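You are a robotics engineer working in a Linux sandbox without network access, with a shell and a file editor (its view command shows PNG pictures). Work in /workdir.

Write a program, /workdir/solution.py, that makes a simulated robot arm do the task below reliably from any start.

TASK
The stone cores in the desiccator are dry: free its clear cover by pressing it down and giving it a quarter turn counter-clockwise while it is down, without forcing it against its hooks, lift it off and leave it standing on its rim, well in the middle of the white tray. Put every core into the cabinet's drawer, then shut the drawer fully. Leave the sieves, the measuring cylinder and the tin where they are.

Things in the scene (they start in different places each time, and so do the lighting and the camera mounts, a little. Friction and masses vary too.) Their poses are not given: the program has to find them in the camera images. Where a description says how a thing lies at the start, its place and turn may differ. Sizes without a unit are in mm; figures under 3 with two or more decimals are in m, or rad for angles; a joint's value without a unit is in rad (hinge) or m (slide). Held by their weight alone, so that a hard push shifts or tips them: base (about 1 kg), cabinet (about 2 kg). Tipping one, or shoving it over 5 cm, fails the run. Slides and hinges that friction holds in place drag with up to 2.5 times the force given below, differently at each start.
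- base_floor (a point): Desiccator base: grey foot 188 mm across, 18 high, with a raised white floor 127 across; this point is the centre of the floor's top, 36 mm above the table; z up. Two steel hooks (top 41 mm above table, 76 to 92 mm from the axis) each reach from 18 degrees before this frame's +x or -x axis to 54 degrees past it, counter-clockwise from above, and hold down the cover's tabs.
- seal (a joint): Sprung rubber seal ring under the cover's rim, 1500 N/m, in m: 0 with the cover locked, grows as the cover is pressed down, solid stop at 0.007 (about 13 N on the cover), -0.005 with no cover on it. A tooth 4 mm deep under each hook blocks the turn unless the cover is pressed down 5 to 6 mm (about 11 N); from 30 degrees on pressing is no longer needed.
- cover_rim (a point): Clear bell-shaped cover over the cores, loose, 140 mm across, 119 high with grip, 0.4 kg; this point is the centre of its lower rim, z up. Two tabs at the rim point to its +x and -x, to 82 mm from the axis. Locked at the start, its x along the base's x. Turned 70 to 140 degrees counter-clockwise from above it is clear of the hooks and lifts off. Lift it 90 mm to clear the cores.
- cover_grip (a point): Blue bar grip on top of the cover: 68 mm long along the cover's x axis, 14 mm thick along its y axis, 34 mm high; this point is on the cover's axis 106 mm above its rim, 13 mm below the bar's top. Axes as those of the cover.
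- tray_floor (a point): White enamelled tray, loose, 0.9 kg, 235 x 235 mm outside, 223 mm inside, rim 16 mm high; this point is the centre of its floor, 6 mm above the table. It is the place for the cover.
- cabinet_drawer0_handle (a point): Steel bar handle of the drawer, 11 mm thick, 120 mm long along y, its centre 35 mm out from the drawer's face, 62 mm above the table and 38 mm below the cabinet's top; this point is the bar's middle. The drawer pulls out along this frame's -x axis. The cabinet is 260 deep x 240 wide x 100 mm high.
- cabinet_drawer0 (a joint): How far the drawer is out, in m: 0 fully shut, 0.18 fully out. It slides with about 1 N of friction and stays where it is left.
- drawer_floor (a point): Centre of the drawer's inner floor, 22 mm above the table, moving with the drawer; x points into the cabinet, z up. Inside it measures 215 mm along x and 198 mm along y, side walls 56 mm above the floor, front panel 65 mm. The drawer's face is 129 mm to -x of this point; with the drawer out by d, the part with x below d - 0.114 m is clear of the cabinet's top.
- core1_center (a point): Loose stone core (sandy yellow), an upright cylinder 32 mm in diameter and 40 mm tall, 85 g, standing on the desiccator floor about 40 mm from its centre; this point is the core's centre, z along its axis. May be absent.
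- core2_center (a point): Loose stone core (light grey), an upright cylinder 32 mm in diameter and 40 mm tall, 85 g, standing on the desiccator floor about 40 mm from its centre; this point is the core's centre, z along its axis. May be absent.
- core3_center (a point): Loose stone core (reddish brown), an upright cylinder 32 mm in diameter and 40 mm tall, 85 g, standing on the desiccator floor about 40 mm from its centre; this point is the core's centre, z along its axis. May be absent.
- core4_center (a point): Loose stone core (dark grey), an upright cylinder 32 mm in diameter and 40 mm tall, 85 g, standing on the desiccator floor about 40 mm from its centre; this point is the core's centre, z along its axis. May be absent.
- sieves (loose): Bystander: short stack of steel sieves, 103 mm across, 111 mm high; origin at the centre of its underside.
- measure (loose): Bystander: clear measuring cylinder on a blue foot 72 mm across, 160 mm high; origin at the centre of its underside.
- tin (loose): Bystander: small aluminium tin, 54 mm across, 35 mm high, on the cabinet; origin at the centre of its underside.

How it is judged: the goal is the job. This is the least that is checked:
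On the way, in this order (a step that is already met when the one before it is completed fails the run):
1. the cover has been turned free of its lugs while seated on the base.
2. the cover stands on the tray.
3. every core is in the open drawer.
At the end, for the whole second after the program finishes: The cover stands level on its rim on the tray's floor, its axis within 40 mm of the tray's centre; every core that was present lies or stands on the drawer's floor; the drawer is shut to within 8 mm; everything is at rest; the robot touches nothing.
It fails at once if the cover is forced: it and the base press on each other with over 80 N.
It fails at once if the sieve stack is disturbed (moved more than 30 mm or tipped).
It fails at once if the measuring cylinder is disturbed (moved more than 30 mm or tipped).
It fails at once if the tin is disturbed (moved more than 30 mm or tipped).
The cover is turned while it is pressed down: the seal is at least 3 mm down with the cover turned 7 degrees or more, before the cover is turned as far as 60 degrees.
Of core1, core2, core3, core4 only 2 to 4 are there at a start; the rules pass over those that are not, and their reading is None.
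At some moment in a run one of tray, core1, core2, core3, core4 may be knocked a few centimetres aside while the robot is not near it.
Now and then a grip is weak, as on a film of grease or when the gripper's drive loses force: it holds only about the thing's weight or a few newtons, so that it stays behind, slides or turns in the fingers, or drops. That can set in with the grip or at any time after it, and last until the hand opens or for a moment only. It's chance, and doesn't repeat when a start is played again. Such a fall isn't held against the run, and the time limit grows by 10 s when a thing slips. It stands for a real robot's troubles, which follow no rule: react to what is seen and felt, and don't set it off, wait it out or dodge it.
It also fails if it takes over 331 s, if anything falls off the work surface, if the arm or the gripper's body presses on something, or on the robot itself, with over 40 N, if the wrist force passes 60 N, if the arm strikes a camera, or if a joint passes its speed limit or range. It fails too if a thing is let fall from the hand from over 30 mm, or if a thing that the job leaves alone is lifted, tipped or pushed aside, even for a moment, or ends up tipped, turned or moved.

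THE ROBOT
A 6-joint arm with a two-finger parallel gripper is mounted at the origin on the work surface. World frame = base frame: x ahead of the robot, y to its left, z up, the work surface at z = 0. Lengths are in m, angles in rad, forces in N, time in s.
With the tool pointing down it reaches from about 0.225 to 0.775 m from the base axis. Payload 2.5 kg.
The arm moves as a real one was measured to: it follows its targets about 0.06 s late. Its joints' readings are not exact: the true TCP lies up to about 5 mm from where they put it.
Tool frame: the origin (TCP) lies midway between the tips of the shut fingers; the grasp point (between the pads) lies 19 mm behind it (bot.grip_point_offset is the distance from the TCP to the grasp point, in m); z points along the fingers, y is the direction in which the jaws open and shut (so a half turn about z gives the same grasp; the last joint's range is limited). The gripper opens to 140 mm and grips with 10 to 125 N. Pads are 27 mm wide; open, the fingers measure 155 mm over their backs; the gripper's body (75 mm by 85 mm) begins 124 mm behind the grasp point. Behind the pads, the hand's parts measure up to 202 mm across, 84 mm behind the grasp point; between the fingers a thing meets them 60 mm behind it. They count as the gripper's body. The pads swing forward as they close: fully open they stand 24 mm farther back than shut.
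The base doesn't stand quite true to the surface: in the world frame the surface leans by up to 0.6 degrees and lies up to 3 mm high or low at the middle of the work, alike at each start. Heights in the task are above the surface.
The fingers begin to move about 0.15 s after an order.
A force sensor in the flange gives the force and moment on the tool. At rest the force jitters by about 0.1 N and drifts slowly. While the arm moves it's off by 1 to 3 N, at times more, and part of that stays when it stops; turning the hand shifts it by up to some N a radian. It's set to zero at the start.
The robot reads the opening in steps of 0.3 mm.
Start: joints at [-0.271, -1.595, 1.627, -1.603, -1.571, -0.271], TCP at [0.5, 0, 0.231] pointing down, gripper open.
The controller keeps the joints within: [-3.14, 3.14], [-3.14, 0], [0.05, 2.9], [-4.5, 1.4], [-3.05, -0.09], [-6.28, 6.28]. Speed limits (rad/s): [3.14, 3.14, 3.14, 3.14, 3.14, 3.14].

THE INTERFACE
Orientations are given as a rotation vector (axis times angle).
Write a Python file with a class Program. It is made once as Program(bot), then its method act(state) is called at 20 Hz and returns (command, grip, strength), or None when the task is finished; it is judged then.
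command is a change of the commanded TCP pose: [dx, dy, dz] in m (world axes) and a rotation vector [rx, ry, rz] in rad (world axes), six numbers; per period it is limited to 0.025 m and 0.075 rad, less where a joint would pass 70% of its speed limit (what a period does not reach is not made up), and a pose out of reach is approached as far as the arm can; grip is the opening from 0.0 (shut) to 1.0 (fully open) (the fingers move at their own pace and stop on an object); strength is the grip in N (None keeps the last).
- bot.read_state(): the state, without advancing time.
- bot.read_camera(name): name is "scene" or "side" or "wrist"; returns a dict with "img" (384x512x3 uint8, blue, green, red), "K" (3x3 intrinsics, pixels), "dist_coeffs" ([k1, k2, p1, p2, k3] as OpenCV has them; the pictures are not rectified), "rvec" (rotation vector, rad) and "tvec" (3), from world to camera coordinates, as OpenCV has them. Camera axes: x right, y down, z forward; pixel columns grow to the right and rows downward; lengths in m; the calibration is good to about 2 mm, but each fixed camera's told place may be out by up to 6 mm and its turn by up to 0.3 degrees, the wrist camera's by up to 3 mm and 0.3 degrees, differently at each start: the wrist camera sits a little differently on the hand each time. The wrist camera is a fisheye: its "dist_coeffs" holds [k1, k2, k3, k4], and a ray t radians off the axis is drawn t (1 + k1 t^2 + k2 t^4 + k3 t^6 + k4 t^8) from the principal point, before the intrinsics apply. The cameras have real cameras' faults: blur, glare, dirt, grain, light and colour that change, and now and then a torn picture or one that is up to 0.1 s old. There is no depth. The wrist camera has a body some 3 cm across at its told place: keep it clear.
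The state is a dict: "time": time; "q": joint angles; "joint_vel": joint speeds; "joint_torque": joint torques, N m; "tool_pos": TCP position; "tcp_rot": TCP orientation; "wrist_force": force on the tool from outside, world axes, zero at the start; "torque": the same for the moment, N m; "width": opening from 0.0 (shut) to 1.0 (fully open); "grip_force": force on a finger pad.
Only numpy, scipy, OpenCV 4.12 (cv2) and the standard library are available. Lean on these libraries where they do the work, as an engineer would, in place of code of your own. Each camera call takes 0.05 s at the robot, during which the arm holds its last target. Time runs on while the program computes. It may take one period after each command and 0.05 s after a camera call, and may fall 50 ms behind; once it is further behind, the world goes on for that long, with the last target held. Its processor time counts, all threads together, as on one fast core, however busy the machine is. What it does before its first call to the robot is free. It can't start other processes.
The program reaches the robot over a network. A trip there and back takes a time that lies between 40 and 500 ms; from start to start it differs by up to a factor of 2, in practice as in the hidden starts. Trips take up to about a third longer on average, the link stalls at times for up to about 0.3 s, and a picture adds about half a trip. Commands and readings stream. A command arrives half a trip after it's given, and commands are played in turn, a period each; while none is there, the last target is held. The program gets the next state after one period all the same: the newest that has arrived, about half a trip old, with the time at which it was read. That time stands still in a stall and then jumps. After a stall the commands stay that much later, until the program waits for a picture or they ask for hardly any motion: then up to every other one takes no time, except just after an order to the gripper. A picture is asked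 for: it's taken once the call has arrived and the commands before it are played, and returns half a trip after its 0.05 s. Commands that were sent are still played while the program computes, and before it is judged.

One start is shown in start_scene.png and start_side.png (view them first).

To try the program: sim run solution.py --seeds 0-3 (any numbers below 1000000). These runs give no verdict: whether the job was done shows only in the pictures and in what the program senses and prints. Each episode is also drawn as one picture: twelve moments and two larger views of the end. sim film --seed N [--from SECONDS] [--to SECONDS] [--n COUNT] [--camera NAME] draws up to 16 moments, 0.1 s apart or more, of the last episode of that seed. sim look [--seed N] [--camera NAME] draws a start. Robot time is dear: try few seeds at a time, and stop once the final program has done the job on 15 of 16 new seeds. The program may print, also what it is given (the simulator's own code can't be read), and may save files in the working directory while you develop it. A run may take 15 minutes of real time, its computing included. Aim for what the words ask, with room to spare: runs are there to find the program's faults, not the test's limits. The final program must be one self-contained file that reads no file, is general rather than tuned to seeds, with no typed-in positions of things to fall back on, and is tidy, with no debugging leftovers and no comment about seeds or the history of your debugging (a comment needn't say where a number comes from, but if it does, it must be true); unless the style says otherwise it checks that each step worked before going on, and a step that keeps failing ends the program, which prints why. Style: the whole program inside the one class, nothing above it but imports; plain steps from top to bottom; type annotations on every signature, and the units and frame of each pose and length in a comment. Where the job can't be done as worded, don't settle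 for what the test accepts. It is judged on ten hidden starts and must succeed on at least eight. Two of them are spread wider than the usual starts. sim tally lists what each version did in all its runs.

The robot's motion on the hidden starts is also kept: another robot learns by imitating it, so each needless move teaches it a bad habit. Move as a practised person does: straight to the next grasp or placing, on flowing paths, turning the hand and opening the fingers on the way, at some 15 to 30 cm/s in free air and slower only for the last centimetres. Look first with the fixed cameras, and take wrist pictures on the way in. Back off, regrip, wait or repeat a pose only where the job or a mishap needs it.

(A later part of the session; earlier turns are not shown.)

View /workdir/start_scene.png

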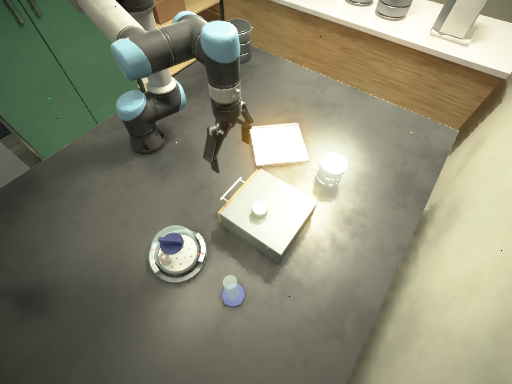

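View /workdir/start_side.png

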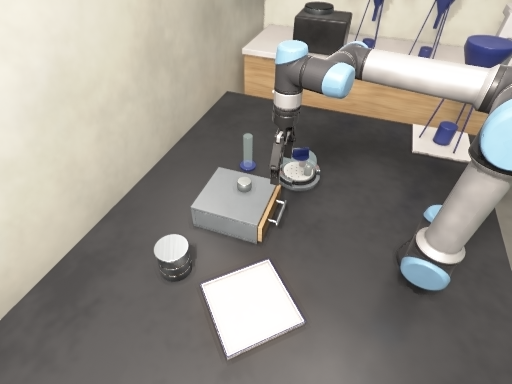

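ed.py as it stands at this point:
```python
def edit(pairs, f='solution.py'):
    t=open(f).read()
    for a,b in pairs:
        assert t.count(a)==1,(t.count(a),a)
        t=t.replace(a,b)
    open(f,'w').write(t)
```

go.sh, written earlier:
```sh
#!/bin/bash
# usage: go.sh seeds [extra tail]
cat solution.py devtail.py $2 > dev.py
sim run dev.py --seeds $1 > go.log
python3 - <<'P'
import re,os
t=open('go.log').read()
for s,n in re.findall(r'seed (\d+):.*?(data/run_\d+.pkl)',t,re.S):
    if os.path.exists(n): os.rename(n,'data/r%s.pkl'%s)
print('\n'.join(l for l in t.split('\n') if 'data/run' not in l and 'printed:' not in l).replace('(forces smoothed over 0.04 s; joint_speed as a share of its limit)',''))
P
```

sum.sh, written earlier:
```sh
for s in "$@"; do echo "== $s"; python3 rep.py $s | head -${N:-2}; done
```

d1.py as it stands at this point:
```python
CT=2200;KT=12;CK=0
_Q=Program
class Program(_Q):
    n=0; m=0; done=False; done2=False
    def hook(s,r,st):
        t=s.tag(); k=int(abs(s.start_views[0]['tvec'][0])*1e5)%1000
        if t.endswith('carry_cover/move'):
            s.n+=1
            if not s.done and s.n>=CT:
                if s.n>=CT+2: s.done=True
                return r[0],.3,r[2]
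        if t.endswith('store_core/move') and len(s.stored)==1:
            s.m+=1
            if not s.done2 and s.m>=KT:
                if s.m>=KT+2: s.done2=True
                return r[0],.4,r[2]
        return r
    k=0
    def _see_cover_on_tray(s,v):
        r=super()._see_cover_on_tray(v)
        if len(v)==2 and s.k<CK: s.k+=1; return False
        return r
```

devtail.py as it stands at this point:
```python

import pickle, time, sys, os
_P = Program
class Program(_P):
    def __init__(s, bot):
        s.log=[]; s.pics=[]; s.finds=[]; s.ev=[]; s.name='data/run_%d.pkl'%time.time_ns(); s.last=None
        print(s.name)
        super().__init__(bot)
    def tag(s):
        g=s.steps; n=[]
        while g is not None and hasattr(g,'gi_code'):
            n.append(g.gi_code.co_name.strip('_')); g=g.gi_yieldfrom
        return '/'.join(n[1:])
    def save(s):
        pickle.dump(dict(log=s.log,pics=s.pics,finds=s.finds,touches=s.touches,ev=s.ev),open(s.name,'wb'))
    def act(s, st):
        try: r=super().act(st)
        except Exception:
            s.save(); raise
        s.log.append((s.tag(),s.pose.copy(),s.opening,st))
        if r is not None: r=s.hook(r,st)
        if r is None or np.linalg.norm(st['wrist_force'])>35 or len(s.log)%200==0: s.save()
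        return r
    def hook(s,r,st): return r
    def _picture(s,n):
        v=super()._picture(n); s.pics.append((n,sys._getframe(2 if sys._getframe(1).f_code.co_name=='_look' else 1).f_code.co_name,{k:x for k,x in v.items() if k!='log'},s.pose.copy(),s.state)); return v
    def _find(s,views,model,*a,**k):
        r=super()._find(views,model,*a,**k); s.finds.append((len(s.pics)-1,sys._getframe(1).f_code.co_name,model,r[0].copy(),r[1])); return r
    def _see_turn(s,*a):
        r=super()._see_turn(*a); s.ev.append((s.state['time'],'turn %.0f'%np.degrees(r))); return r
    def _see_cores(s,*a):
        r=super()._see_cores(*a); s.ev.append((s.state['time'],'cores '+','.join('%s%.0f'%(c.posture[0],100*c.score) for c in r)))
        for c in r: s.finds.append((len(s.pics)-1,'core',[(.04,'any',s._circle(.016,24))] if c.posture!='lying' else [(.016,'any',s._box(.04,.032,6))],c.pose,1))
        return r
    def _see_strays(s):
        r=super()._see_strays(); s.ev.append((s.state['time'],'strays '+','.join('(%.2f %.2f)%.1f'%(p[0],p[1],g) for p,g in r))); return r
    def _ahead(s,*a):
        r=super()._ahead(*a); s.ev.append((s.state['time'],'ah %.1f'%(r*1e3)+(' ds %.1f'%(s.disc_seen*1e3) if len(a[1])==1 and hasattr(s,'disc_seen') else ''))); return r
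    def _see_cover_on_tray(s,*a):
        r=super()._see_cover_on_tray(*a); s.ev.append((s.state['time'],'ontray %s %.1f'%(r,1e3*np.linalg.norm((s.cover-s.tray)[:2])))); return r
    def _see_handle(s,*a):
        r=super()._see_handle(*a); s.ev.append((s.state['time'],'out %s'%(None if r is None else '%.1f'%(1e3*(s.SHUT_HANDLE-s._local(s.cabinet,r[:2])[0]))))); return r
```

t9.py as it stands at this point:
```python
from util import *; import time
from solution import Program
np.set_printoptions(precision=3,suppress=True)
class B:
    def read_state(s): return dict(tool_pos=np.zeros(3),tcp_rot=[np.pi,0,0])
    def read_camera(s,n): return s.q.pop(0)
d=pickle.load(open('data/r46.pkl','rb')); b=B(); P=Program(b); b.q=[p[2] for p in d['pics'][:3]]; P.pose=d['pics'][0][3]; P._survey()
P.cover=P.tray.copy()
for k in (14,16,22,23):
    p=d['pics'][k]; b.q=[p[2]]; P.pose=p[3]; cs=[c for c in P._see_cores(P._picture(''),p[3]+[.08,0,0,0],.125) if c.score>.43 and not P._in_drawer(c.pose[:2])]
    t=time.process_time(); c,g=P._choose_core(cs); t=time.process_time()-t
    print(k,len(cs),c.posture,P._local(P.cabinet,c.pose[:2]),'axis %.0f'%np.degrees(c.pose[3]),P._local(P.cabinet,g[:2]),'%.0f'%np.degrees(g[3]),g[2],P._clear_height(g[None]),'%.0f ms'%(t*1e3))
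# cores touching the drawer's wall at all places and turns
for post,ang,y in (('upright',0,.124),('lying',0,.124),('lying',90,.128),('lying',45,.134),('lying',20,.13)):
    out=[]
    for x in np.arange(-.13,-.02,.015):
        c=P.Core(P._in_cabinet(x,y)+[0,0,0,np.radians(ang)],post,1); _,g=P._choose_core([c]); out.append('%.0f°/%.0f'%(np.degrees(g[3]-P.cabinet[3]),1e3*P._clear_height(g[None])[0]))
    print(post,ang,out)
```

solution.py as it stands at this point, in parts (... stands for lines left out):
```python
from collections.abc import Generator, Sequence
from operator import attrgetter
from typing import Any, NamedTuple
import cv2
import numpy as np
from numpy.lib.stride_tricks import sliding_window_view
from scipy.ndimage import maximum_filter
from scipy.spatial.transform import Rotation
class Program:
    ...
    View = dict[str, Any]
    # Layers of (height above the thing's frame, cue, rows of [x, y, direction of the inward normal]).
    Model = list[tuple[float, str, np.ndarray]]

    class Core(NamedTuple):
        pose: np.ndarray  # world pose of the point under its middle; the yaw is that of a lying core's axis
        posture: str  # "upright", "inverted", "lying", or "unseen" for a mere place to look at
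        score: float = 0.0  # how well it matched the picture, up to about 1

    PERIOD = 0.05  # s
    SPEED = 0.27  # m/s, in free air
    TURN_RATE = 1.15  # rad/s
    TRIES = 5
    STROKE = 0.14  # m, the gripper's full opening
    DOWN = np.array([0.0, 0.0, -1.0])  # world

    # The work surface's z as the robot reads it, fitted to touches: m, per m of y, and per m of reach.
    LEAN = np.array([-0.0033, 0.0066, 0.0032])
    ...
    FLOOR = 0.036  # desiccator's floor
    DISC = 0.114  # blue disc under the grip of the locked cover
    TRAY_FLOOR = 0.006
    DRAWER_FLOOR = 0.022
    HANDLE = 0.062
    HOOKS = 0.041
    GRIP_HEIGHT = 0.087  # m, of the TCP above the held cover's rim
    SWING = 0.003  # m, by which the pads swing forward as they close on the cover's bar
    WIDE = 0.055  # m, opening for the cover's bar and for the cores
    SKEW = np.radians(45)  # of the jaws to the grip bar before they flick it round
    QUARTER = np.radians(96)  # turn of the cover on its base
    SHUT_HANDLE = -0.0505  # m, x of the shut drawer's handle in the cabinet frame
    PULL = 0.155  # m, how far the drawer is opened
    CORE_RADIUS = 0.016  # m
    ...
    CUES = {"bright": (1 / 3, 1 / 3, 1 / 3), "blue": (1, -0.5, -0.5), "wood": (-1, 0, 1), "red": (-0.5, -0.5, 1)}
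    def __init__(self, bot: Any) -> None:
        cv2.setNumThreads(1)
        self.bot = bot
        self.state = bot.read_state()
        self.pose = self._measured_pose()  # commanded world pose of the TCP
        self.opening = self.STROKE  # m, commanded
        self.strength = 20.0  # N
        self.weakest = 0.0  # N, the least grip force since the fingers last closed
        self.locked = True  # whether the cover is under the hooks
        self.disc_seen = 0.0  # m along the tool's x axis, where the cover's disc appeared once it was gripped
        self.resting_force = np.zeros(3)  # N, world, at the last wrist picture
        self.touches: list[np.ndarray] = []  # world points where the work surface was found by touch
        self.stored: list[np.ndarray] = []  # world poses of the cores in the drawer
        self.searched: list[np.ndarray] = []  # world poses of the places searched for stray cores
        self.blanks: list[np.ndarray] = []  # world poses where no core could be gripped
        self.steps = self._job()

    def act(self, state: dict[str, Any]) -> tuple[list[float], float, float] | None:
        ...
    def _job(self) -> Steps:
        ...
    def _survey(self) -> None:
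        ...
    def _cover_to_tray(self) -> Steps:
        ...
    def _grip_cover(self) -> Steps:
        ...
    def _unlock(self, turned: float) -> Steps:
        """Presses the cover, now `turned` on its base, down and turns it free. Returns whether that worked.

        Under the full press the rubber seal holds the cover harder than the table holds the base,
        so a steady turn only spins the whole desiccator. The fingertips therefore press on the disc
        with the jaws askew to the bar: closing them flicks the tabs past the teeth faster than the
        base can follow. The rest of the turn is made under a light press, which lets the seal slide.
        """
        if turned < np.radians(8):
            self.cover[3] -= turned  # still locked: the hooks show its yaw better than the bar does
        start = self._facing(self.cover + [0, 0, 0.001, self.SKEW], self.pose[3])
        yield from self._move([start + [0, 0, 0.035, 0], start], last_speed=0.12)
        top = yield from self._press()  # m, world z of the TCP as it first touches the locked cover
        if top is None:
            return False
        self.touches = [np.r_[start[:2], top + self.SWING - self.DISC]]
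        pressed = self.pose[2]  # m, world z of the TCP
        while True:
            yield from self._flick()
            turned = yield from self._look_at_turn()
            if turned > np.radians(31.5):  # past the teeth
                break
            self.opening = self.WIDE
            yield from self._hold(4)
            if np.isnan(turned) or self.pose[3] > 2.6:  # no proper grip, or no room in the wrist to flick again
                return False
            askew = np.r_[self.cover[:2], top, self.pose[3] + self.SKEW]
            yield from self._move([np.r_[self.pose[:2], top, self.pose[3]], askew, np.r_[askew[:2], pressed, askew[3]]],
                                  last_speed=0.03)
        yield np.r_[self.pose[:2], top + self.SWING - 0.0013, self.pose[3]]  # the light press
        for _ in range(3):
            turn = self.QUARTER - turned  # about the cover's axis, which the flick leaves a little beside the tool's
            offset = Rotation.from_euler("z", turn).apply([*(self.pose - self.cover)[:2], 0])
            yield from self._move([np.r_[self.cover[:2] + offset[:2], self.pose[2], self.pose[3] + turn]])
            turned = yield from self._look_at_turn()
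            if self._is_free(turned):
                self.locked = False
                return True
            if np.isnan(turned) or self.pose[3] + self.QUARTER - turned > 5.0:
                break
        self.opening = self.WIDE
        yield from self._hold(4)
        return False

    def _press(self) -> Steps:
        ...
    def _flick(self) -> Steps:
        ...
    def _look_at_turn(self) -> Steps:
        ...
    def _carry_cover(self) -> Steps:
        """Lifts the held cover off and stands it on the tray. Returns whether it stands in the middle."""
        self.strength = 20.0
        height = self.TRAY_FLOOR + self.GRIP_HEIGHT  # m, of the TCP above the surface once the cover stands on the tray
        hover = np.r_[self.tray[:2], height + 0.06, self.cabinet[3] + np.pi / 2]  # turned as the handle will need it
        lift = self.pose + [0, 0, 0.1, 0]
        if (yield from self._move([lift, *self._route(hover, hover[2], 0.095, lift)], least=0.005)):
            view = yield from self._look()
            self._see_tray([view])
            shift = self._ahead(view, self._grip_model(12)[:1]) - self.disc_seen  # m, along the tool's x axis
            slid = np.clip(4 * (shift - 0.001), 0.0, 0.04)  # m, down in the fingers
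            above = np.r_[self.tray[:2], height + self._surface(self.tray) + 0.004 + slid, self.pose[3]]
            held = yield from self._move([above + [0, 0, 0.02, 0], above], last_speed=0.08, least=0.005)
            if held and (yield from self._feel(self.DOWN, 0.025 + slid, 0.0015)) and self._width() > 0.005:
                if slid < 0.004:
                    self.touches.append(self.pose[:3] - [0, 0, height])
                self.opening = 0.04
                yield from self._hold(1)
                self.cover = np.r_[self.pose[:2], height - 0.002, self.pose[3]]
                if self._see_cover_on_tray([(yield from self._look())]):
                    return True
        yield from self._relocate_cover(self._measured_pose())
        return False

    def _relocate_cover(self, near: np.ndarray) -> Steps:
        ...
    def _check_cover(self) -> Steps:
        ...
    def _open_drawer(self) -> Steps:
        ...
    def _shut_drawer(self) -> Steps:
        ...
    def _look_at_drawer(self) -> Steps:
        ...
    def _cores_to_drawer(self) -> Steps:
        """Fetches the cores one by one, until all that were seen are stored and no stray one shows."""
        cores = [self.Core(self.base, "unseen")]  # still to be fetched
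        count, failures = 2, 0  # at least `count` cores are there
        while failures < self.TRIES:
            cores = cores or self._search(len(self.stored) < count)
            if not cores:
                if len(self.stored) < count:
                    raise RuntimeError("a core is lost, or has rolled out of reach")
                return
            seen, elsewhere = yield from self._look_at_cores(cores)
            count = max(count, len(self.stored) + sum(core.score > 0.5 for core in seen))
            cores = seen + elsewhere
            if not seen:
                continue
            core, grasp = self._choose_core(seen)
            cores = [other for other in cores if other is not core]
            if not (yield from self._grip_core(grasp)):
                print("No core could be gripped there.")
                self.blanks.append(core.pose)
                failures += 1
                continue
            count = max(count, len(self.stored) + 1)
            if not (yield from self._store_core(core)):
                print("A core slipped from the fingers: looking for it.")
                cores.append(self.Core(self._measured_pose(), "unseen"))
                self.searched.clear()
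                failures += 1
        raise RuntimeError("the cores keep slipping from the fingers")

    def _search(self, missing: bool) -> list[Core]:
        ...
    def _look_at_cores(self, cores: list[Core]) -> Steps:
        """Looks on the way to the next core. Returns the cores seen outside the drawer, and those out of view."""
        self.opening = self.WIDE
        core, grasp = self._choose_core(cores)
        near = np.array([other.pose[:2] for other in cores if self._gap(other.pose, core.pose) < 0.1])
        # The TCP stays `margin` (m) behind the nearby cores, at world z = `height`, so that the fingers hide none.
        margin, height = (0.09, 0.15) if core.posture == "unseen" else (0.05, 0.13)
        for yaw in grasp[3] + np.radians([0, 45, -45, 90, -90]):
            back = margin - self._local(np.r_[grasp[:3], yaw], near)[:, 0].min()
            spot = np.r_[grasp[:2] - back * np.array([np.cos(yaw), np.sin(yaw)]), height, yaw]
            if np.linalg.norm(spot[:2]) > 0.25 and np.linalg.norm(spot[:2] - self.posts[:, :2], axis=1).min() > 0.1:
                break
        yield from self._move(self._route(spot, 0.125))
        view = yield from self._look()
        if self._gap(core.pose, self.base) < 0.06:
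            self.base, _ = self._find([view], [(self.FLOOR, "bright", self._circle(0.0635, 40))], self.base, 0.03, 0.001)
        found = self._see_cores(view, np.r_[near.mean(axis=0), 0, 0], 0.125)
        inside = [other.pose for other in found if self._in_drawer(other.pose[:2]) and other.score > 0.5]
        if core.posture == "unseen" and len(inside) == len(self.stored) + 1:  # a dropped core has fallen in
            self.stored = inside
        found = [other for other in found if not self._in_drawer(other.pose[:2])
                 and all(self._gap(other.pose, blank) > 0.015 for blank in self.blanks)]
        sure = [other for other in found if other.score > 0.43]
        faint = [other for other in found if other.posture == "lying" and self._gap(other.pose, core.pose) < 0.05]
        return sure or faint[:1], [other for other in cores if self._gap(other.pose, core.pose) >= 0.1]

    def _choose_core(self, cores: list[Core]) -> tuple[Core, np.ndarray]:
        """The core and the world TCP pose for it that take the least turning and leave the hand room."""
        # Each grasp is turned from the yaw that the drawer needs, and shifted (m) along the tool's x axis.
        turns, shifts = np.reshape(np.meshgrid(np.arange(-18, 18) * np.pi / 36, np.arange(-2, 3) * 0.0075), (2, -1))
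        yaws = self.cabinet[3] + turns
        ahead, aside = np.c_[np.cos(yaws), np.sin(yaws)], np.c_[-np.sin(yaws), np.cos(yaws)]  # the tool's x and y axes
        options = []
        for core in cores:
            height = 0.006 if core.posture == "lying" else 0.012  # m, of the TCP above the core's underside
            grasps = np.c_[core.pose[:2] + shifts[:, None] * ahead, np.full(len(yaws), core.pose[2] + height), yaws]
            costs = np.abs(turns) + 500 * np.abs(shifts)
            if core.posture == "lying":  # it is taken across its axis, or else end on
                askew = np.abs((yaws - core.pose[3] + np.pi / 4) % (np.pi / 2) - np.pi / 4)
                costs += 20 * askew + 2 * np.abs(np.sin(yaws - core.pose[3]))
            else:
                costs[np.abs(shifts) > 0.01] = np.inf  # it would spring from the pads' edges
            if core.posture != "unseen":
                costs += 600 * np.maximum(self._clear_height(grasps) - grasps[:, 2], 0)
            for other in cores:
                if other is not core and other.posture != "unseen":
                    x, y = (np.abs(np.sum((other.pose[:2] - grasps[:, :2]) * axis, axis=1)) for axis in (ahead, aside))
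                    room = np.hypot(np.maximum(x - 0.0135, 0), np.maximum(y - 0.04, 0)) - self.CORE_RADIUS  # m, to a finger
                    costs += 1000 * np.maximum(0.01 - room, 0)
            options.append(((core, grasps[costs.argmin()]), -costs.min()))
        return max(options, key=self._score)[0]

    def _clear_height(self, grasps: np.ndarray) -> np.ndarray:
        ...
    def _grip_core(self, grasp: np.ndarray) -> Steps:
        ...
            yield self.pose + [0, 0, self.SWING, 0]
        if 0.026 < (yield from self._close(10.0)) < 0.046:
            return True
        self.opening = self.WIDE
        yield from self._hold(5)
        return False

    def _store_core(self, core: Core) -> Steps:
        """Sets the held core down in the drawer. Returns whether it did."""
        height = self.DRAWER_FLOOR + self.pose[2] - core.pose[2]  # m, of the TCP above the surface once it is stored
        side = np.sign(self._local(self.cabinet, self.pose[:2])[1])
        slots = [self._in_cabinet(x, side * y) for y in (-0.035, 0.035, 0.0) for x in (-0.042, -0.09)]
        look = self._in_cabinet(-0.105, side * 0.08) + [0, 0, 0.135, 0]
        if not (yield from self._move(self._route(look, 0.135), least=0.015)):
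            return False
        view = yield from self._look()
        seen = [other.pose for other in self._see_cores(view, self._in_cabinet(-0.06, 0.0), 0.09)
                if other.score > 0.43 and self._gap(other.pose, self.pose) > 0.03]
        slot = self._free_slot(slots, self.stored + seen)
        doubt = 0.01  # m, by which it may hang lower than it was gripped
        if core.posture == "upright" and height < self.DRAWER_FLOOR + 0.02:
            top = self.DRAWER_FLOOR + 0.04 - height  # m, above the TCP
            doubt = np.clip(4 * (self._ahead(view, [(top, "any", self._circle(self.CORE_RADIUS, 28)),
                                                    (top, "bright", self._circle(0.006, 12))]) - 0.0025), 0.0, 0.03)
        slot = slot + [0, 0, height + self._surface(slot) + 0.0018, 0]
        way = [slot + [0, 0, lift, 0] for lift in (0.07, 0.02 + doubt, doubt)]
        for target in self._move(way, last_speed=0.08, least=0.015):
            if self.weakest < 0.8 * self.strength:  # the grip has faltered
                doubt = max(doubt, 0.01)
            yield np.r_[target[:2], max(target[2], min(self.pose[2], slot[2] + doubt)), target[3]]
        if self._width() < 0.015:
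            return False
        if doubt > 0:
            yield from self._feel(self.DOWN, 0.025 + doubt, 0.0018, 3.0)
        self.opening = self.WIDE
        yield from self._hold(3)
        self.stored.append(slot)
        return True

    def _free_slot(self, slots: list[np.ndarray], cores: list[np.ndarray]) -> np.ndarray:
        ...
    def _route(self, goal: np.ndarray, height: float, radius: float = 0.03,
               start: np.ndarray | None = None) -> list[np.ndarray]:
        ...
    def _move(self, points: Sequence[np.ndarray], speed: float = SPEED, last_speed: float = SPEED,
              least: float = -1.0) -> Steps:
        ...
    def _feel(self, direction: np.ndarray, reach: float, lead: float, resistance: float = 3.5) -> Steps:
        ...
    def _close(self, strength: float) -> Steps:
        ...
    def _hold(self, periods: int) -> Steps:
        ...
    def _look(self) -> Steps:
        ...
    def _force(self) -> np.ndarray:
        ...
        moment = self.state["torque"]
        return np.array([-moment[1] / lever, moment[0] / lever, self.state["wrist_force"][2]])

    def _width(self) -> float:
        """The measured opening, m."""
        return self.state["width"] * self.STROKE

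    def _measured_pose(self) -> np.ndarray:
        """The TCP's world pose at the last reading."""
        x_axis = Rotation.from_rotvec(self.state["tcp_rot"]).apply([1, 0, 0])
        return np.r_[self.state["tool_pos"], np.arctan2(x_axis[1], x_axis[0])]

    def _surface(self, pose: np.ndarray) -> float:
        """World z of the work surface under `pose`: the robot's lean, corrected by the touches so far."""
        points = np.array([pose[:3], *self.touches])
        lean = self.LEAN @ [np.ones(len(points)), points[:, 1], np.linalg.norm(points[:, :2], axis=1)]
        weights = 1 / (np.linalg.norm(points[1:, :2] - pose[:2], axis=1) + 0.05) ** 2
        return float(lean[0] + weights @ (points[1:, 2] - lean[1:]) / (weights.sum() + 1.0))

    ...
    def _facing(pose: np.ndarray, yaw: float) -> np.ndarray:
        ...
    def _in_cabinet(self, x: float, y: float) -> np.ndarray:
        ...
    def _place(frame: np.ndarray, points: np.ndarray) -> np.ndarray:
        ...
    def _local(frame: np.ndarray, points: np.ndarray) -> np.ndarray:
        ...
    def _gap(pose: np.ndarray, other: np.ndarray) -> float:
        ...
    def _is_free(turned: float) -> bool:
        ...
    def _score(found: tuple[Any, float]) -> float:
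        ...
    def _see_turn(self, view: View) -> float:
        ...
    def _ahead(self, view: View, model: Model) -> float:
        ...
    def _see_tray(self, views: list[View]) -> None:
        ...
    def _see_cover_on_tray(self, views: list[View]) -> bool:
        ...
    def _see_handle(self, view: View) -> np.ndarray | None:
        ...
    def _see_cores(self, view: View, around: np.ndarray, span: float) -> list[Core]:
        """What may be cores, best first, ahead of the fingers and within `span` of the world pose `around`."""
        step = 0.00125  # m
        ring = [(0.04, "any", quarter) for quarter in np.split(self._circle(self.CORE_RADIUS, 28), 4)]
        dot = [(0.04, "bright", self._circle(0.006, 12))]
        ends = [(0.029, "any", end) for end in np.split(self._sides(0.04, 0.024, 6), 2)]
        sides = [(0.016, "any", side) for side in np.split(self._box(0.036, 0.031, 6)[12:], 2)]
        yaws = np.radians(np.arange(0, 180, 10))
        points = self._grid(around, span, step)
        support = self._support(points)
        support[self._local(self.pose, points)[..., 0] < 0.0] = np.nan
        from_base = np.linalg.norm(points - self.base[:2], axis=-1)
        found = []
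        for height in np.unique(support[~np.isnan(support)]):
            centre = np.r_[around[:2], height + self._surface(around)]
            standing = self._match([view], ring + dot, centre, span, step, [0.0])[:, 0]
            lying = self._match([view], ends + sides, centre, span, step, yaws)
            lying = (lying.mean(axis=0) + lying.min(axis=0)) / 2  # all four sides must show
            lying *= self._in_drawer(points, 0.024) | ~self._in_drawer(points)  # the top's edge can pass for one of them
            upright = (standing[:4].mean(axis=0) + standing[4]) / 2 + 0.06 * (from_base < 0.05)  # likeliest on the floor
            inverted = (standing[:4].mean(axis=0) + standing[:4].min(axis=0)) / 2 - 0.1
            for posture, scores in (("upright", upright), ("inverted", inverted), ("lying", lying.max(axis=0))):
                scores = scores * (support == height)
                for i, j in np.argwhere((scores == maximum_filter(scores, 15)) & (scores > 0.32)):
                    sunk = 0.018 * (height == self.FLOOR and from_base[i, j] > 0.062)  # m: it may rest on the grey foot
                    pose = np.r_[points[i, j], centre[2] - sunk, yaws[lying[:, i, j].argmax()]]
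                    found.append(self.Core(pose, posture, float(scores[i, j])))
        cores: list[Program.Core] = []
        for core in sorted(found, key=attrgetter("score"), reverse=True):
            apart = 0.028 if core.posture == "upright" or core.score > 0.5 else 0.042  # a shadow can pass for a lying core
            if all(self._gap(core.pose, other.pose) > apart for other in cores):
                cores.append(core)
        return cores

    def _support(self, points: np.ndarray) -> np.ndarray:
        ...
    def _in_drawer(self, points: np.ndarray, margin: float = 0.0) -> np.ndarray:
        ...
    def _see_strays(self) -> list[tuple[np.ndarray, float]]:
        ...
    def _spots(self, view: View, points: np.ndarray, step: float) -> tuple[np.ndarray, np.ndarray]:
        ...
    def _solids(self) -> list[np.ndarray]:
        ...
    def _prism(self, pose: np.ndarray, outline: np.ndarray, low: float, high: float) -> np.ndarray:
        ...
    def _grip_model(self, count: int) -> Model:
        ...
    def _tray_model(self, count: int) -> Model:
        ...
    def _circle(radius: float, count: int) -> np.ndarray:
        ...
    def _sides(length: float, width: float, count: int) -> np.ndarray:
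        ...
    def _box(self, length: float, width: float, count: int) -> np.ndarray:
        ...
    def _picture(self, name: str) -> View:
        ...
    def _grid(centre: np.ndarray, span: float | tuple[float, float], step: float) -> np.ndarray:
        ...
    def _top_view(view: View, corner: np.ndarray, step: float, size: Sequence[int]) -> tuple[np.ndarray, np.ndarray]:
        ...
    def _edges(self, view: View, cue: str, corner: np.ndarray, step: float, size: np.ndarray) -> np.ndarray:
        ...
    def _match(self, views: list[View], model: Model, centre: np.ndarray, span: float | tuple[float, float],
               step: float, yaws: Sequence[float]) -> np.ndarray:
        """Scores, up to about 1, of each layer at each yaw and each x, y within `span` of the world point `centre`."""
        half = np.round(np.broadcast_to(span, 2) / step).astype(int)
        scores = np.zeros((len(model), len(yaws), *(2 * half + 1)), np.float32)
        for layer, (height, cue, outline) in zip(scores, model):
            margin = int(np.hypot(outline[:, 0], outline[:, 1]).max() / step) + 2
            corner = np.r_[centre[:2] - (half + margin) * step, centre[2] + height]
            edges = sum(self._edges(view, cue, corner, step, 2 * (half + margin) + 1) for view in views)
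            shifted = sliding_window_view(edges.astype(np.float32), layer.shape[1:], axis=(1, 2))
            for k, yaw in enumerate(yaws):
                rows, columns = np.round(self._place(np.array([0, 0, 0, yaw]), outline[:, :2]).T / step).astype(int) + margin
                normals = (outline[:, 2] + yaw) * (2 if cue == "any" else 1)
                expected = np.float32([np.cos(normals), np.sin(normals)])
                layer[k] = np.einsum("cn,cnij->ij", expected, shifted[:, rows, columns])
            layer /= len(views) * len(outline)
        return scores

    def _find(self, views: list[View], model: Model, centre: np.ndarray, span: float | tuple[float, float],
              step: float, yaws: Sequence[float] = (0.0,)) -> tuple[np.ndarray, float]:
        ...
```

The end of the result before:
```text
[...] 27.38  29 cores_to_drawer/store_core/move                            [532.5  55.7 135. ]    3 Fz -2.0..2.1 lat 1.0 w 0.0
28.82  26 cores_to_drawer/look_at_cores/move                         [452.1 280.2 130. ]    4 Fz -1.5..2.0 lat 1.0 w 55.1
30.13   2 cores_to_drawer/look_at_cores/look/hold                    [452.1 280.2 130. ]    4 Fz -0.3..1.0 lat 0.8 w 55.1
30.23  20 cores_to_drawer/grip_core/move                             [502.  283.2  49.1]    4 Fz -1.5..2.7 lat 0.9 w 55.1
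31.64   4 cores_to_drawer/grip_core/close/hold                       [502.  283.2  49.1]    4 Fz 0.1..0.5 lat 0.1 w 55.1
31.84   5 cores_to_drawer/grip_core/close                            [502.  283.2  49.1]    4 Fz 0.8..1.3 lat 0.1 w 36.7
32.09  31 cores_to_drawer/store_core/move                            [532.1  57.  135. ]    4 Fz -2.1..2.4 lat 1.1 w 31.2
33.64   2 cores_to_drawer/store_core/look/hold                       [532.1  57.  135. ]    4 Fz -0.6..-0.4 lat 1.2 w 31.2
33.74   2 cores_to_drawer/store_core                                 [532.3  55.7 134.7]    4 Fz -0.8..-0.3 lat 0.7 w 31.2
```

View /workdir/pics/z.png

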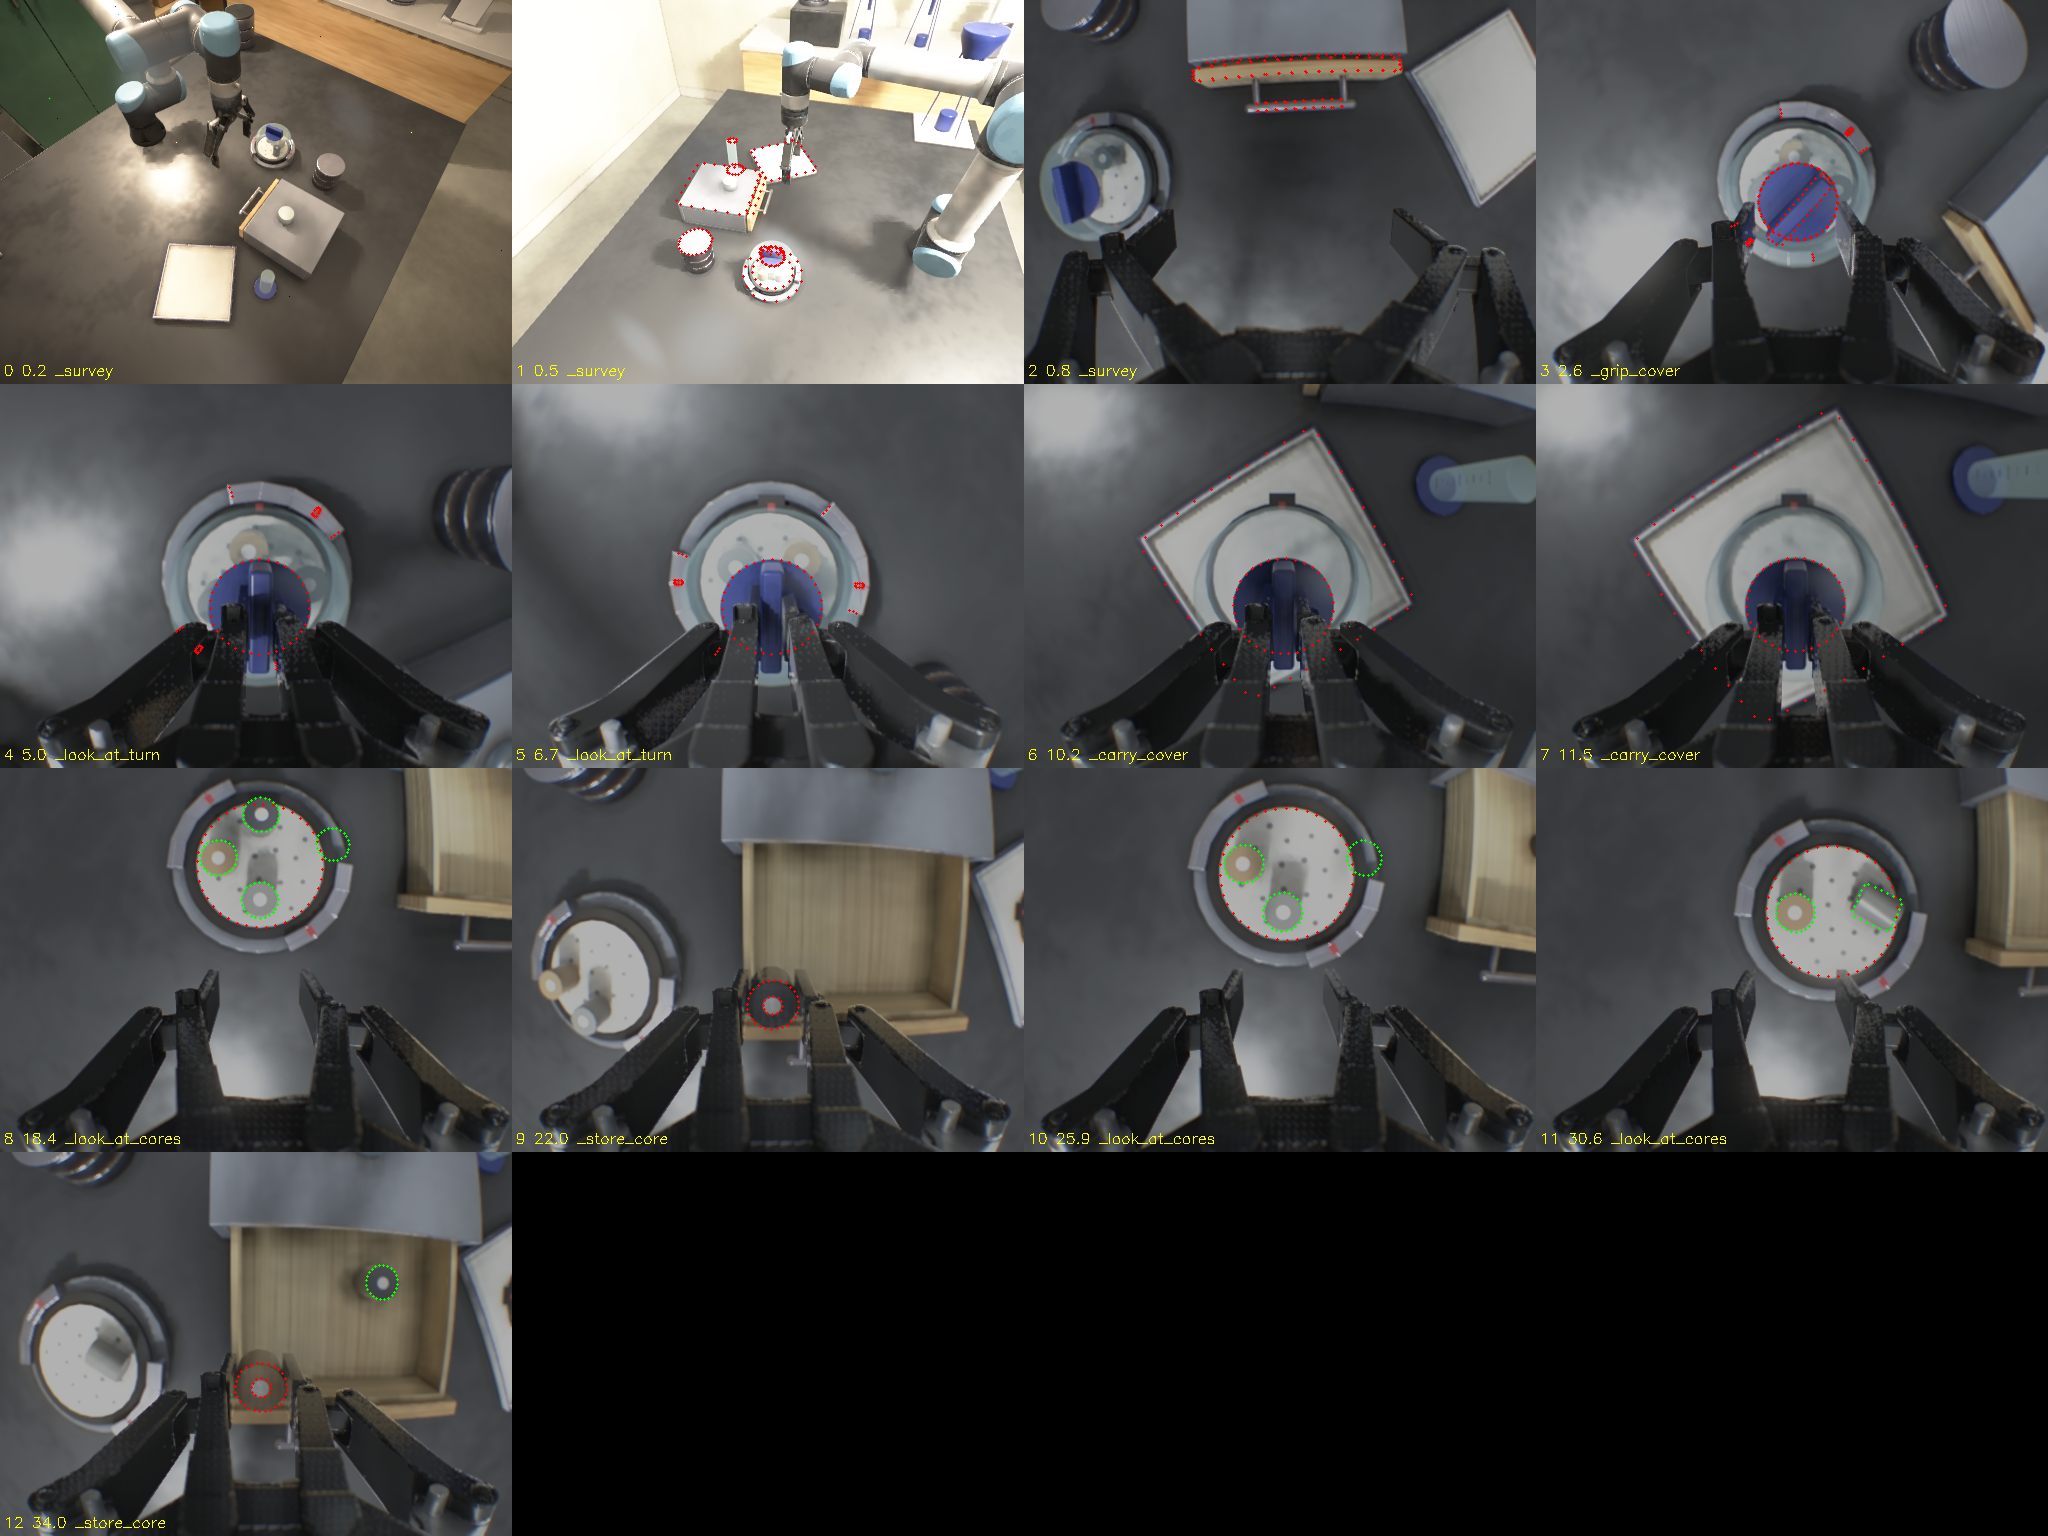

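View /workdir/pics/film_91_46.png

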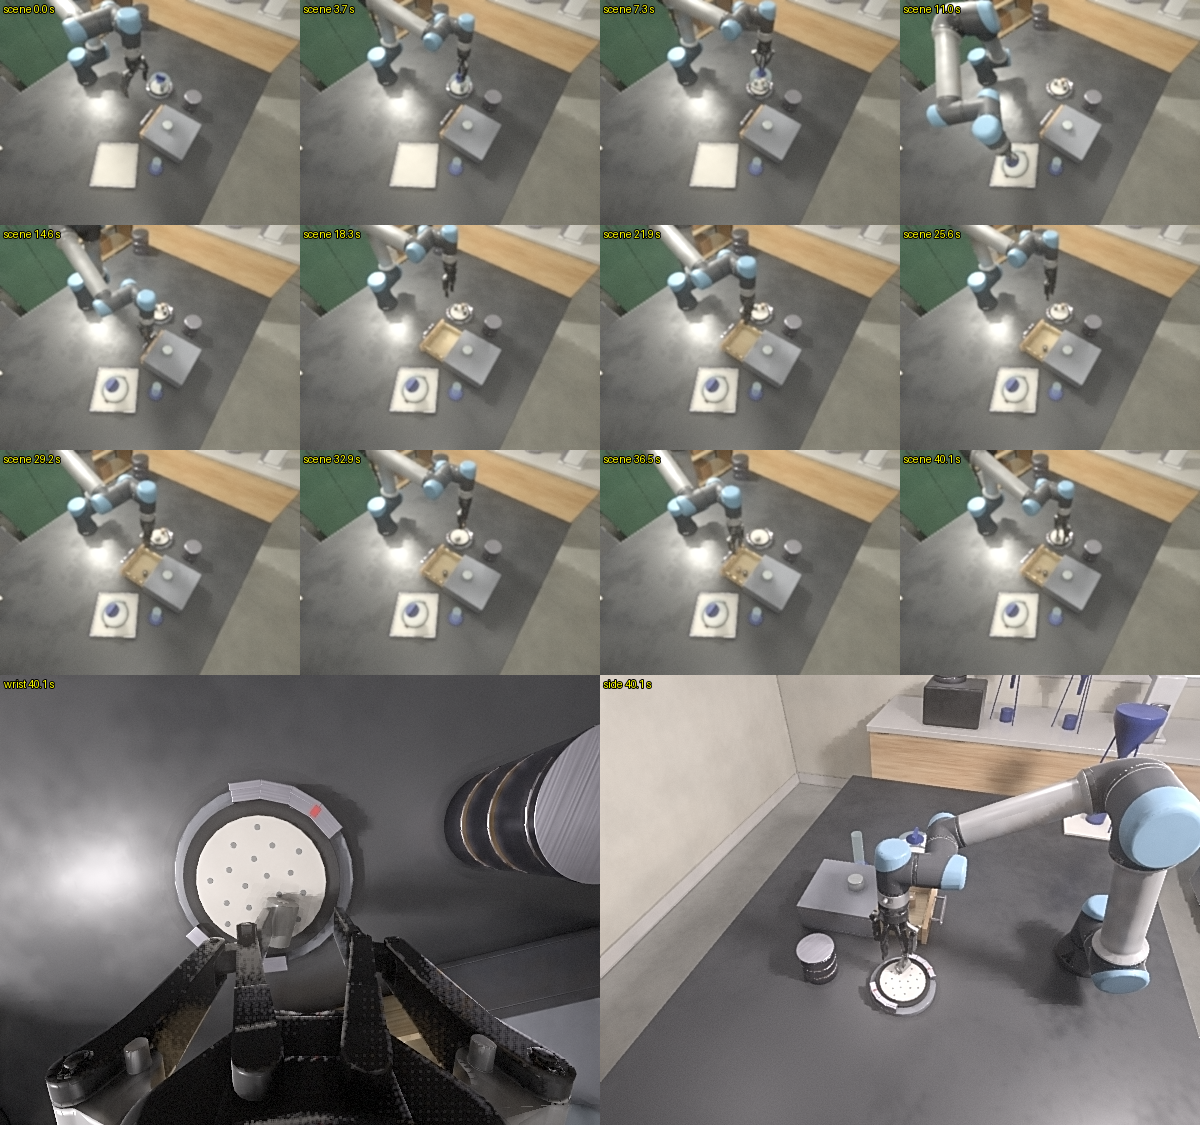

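```bash
cd /workdir && python3 - <<'P'
s=open('solution.py').read()
i=s.index('    def _choose_core('); j=s.index('    def _store_core(')
s=s[:i]+'''    def _choose_core(self, cores: list[Core]) -> tuple[Core, np.ndarray, float]:
        """The core, world TCP pose and opening (m) that take the least turning and leave the hand room."""
        # Each grasp is turned from the yaw that the drawer needs, and shifted (m) along the tool's x axis.
        choices = np.meshgrid(np.radians(np.arange(-90, 90, 5)), np.arange(-2, 3) * 0.0075, [self.WIDE, 0.078])
        turns, shifts, openings = np.reshape(choices, (3, -1))
        yaws = self.cabinet[3] + turns
        ahead, aside = np.c_[np.cos(yaws), np.sin(yaws)], np.c_[-np.sin(yaws), np.cos(yaws)]  # the tool's x and y axes
        options = []
        for core in cores:
            height = 0.006 if core.posture == "lying" else 0.012  # m, of the TCP above the core's underside
            grasps = np.c_[core.pose[:2] + shifts[:, None] * ahead, np.full(len(yaws), core.pose[2] + height), yaws]
            costs = np.abs(turns) + 500 * np.abs(shifts)
            if core.posture == "lying":  # its place is less sure; it is taken across its axis, or else end on
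                askew = np.abs((yaws - core.pose[3] + np.pi / 4) % (np.pi / 2) - np.pi / 4)
                costs += 20 * askew + 2 * np.abs(np.sin(yaws - core.pose[3])) + 5 * (openings == self.WIDE)
            else:
                costs[(np.abs(shifts) > 0.01) | (openings > self.WIDE)] = np.inf
            if core.posture != "unseen":
                costs += 600 * np.maximum(self._clear_height(grasps, openings) - grasps[:, 2], 0)
            for other in cores:
                if other is not core and other.posture != "unseen":
                    x, y = (np.abs(np.sum((other.pose[:2] - grasps[:, :2]) * axis, axis=1)) for axis in (ahead, aside))
                    room = np.hypot(np.maximum(x - 0.0135, 0), np.maximum(y - openings / 2 - 0.013, 0))  # m, to a finger
                    costs += 1000 * np.maximum(self.CORE_RADIUS + 0.01 - room, 0)
            best = costs.argmin()
            options.append(((core, grasps[best], openings[best]), -costs[best]))
        return max(options, key=self._score)[0]

    def _clear_height(self, grasps: np.ndarray, openings: Sequence[float]) -> np.ndarray:
        """World z down to which the TCP can go, at each of the world poses and openings, before the hand may touch."""
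        # Points of a fingertip and its knuckles: tool x, tool y beyond the pad's face and height above the TCP, m.
        finger = np.array([[0.014, 0, 0], [0.014, 0.014, 0], [0.021, 0, 0.075], [0.021, 0.022, 0.07], [0.021, 0.042, 0.09]])
        hand, sides = np.tile(finger, (4, 1)), np.repeat([[1, 1], [1, -1], [-1, 1], [-1, -1]], len(finger), axis=0)
        support = self._support(np.array([self._place(grasp, (hand[:, :2] + [0, opening / 2]) * sides)
                                          for grasp, opening in zip(grasps, openings)]))
        tops = np.select([np.isnan(support) | (support == self.DRAWER_FLOOR), support == self.FLOOR, support > 0],
                         [0.105, self.HOOKS, 0.016], 0.0)  # m above the surface: tall things, desiccator, tray
        return (tops - hand[:, 2]).max(axis=1) + self._surface(grasps[0]) + 0.004

    def _grip_core(self, core: Core, grasp: np.ndarray, opening: float) -> Steps:
        """Closes on the core at the world TCP pose `grasp`, feeling its way if in doubt. Returns whether it is held."""
        clear = max(grasp[2], self._clear_height(grasp[None], [opening])[0])  # m, world z from which it goes by feel
        if clear > 0.09:  # a finger would come down on or in the drawer, or on a bystander
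            return False
        if core.posture == "lying" or core.score < 0.5 or core.sunk:
            clear = max(clear, core.pose[2] + core.sunk + (0.032 if core.posture == "lying" else 0.04))
        over = 0.09 if self._support(grasp[:2]) == self.FLOOR else 0.12  # m, world z: above the cores, or the drawer too
        self.opening = opening
        yield from self._move([np.r_[grasp[:2], z, grasp[3]] for z in (max(clear + 0.045, over), clear + 0.035, clear)],
                              last_speed=0.12)
        if clear > grasp[2] + 0.001 and (yield from self._feel(self.DOWN, clear - grasp[2], 0.002)):
            yield self.pose + [0, 0, self.SWING, 0]
        if 0.026 < (yield from self._close(10.0)) < 0.046:
            return True
        self.opening = opening
        yield from self._hold(5)
        return False

'''+s[j:]
open('solution.py','w').write(s)
from ed import edit
edit([
('''up to about 1

    PERIOD''','''up to about 1
        sunk: float = 0.0  # m, by which the pose is put lower, as the core may rest on the desiccator's foot

    PERIOD'''),
("  # m: it may rest on the grey foot",""),
("float(scores[i, j])))","float(scores[i, j]), sunk))"),
("            core, grasp = self._choose_core(seen)","            core, grasp, opening = self._choose_core(seen)"),
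("self._grip_core(grasp)","self._grip_core(core, grasp, opening)"),
("        core, grasp = self._choose_core(cores)","        core, grasp, _ = self._choose_core(cores)"),
('''                self.blanks.append(core.pose)
''','''                self.blanks.append(core.pose)
                cores.append(self.Core(core.pose, "unseen"))
'''),
("and all(self._gap(other.pose, blank) > 0.015 for blank in self.blanks)]","and sum(self._gap(other.pose, blank) < 0.015 for blank in self.blanks) < 2]"),
('''        self.touches: list[np.ndarray] = []  # world points where the work surface was found by touch
''','''        self.level = 0.0  # m, by which the work surface was felt to lie above LEAN
'''),
("        self.touches = [np.r_[start[:2], top + self.SWING - self.DISC]]\n","        self.level += top + self.SWING - self.DISC - self._surface(start)\n"),
('''                if slid < 0.004:
                    self.touches.append(self.pose[:3] - [0, 0, height])
''',''),
('''        """World z of the work surface under `pose`: the robot's lean, corrected by the touches so far."""
        points = np.array([pose[:3], *self.touches])
        lean = self.LEAN @ [np.ones(len(points)), points[:, 1], np.linalg.norm(points[:, :2], axis=1)]
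        weights = 1 / (np.linalg.norm(points[1:, :2] - pose[:2], axis=1) + 0.05) ** 2
        return float(lean[0] + weights @ (points[1:, 2] - lean[1:]) / (weights.sum() + 1.0))
''','''        """World z of the work surface under the world `pose`."""
        return float(self.LEAN @ [1.0, pose[1], np.linalg.norm(pose[:2])] + self.level)
'''),
('''        self.strength = 20.0
        height = self.TRAY''','''        self.strength = self.weakest = 20.0
        height = self.TRAY'''),
("np.clip(4 * (shift - 0.001), 0.0, 0.04)","np.clip(4 * (shift - 0.001), 0.008 * self._faltered(), 0.04)"),
("            if self.weakest < 0.8 * self.strength:  # the grip has faltered\n","            if self._faltered():\n"),
('''    def _measured_pose(self)''','''    def _faltered(self) -> bool:
        """Whether the grip force has dipped since the fingers closed, so that what they hold may have slid."""
        return self.weakest < 0.8 * self.strength

    def _measured_pose(self)'''),
])
P
sed -i 's/touches=s.touches/touches=[np.array([s.level])]/; s/np.linalg.norm(st\[.wrist_force.\])>35 or len(s.log)%200==0/np.linalg.norm(st["wrist_force"])>35 or len(s.log)%40==0/' devtail.py
sed -i 's/c,g=P._choose_core(cs)/c,g,o=P._choose_core(cs)/; s/_,g=P._choose_core/_,g,o=P._choose_core/; s/_clear_height(g\[None\])/_clear_height(g[None],[o])/g; s/for k in (14,16,22,23)/for k in (8,10,11)/' t9.py
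python3 -m pyflakes solution.py; python3 t9.py; awk 'length>125{print FNR": "$0}' solution.py
cat > drop2.py <<'P'
_Q=Program
class Program(_Q):
    m=0; fired=set(); was=False
    def hook(s,r,st):
        t=s.tag(); on=t.endswith('store_core/move'); s.m=s.m+1 if on else 0
        k=len(s.stored)
        if on and k in KT and k not in s.fired and s.m>=KT[k]:
            if s.m>=KT[k]+2: s.fired.add(k)
            return r[0],.4,r[2]
        return r
P
(echo "KT={0:12,1:17}"; cat drop2.py) > d1.py; ./go.sh 46,48,49 d1.py; N=1 bash sum.sh 46 48 49; sim tally | tail -2
```

```text
8 3 upright [-0.081  0.27 ] axis 170 [-0.081  0.27 ] -1 0.04803699349368644 [0.045] 28 ms
10 2 upright [-0.159  0.272] axis 170 [-0.159  0.272] 8 0.048031665090166736 [0.045] 8 ms
11 2 upright [-0.121  0.308] axis 30 [-0.121  0.308] 4 0.04847350899758694 [0.045] 8 ms
upright 0 ['80°/38', '80°/38', '-80°/38', '-90°/18', '-90°/18', '-90°/18', '-80°/38', '0°/108']
lying 0 ['-90°/33', '85°/3', '85°/3', '-90°/18', '-90°/18', '-85°/3', '-90°/38', '-90°/38']
lying 90 ['-90°/3', '85°/3', '-90°/3', '-90°/18', '-90°/18', '-85°/3', '-85°/3', '-85°/4']
lying 45 ['85°/3', '85°/3', '85°/3', '85°/3', '-85°/3', '-85°/3', '-80°/3', '-80°/4']
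lying 20 ['-90°/3', '-90°/3', '-90°/3', '-85°/18', '-90°/3', '-80°/3', '-80°/3', '-80°/4']
seed 46: ran (72.76 s, 0.8 s of it while the program computed)
  peaks : {'wrist_N': 12.36, 'joint_speed': 0.52}
    A core slipped from the fingers: looking for it.
    A core slipped from the fingers: looking for it.
    A core slipped from the fingers: looking for it.
    Done: the cover stands on the tray and 3 cores are shut in the drawer.
seed 48: ran (85.39 s, 1.56 s of it while the program computed)
  peaks : {'wrist_N': 15.4, 'joint_speed': 0.56}
    A core slipped from the fingers: looking for it.
    No core could be gripped there.
    No core could be gripped there.
    Looking for a stray core.
    Looking for a stray core.
    Looking for a stray core.
    Looking for a stray core.
    Looking for a stray core.
    Looking for a stray core.
    Looking for a stray core.
    Looking for a stray core.
    Looking for a stray core.
    Looking for a stray core.
    Looking for a stray core.
    Looking for a stray core.
    Looking for a stray core.
    Looking for a stray core.
    Looking for a stray core.
    Looking for a stray core.
    Stopped: a core is lost, or has rolled out of reach
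seed 49: stopped at 79.05 s: the force at the wrist passed 60 N (79.05 s, 0.67 s of it while the program computed)
  peaks : {'wrist_N': 60.67, 'joint_speed': 0.57}
    A core slipped from the fingers: looking for it.
    A core slipped from the fingers: looking for it.
    No core could be gripped there.
seed 46 drawn, picture: /workdir/pics/film_94_46.png
seed 48 drawn, picture: /workdir/pics/film_94_48.png
seed 49 drawn, picture: /workdir/pics/film_94_49.png
3 run

== 46
EV 0.8 out 1.5 | 2.6 turn 3 | 5.0 turn 40 | 6.7 turn 91 | 10.2 ah -2.5 ds -2.5 | 12.3 ontray True 4.0 | 19.1 cores u84,u73,u72,u34 | 23.6 cores l42,l38,l33 | 25.2 cores u77,u67,u34 | 28.6 cores  | 28.6 ah -1.0 | 32.5 cores u81 | 36.8 cores u87,u69,l40,l37,l34,l33 | 42.3 cores u91,l45,l37 | 47.6 cores u69 | 47.6 ah 0.0 | 51.4 cores i48 | 62.4 cores u63 | 66.3 strays (0.09 0.20)2.7,(0.43 0.08)2.8,(0.60 0.30)6.5 | 70.8 out -0.4 | 71.3 ontray True 5.7
== 48
EV 0.8 out 1.0 | 2.9 turn 1 | 5.6 turn 28 | 8.1 turn 63 | 9.5 turn 68 | 10.8 turn 69 | 12.0 turn 90 | 15.6 ah -2.5 ds -2.9 | 17.7 ontray True 2.8 | 24.5 cores u82,u78 | 29.4 cores u87 | 33.0 cores  | 33.0 ah -1.0 | 36.4 cores l75 | 37.6 cores l72 | 38.6 cores l73 | 39.3 strays (0.09 -0.49)2.7,(0.38 0.07)5.9,(0.38 0.10)14.0,(0.38 0.14)15.3 | 40.2 cores l69 | 40.9 strays (0.38 0.10)13.2,(0.38 0.14)14.7 | 42.3 cores u33 | 42.9 strays (0.53 -0.76)3.1 | 44.9 cores u82 | 45.5 strays (0.16 -0.64)2.6,(0.28 0.26)2.4,(0.38 0.10)12.9,(0.38 0.14)16.0 | 49.2 cores  | 49.8 strays (0.17 -0.27)3.5,(0.38 0.07)5.9,(0.38 0.10)14.1,(0.38 0.14)14.3 | 51.9 cores  | 52.4 strays (0.09 -0.69)7.9,(0.11 -0.76)5.3,(0.16 -0.35)4.0,(0.38 0.07)4.2,(0.38 0.10)12.2,(0.38 0.14)12.4 | 54.9 cores  | 55.5 strays (0.09 -0.20)2.4,(0.16 -0.30)2.9,(0.38 0.07)5.2,(0.38 0.10)13.8,(0.38 0.14)13.8 | 60.5 cores  | 61.0 strays (0.38 0.14)21.2,(0.41 0.17)3.9,(0.63 0.22)2.5 | 62.2 cores  | 62.8 strays (0.19 -0.68)2.3,(0.27 0.32)2.5,(0.38 0.07)5.3,(0.38 0.10)14.6,(0.38 0.14)14.8,(0.64 0.22)2.7 | 65.0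 cores  | 65.7 strays (0.38 0.07)4.8,(0.38 0.10)12.9,(0.38 0.14)13.3 | 67.5 cores  | 68.3 strays  | 69.7 cores  | 70.3 strays  | 71.7 cores  | 72.4 strays (0.38 0.07)4.7,(0.38 0.10)13.2,(0.38 0.14)13.6 | 73.8 cores  | 74.5 strays (0.38 0.07)5.0,(0.38 0.10)13.9,(0.38 0.14)14.6 | 76.0 cores  | 76.6 strays (0.09 0.52)2.7,(0.16 0.58)2.6,(0.38 0.07)4.9,(0.38 0.10)13.3,(0.38 0.14)13.7,(0.73 -0.13)2.7 | 79.8 cores  | 80.3 strays (0.38 0.07)4.5,(0.38 0.10)12.9,(0.38 0.14)15.6 | 83.2 cores  | 83.9 strays (0.27 0.32)2.8,(0.38 0.14)23.2
== 49
EV 0.8 out 3.1 | 2.9 turn 1 | 5.3 turn 43 | 7.0 turn 94 | 11.2 ah -2.0 ds -2.3 | 13.3 ontray True 20.1 | 20.6 cores u79,u76,u66,u64,u36 | 25.8 cores u82,u80,u72,u39 | 29.8 cores l46 | 29.8 ah -1.5 | 33.5 cores l53 | 42.6 cores l44 | 52.0 cores l59 | 61.3 cores u77,l45 | 66.6 cores u88,u80,u34 | 70.4 cores u76,l51,l46 | 70.4 ah -1.0 | 74.2 cores u84 | 78.0 cores u74,u73,l50,l44 | 78.0 ah -1.5
version 24, dev.py: 3 runs, on seeds 46,48-49; peak wrist force 61 N, highest fall 106 mm, largest shift of a thing to be left alone 9 mm
The program as it stands hasn't run.
```

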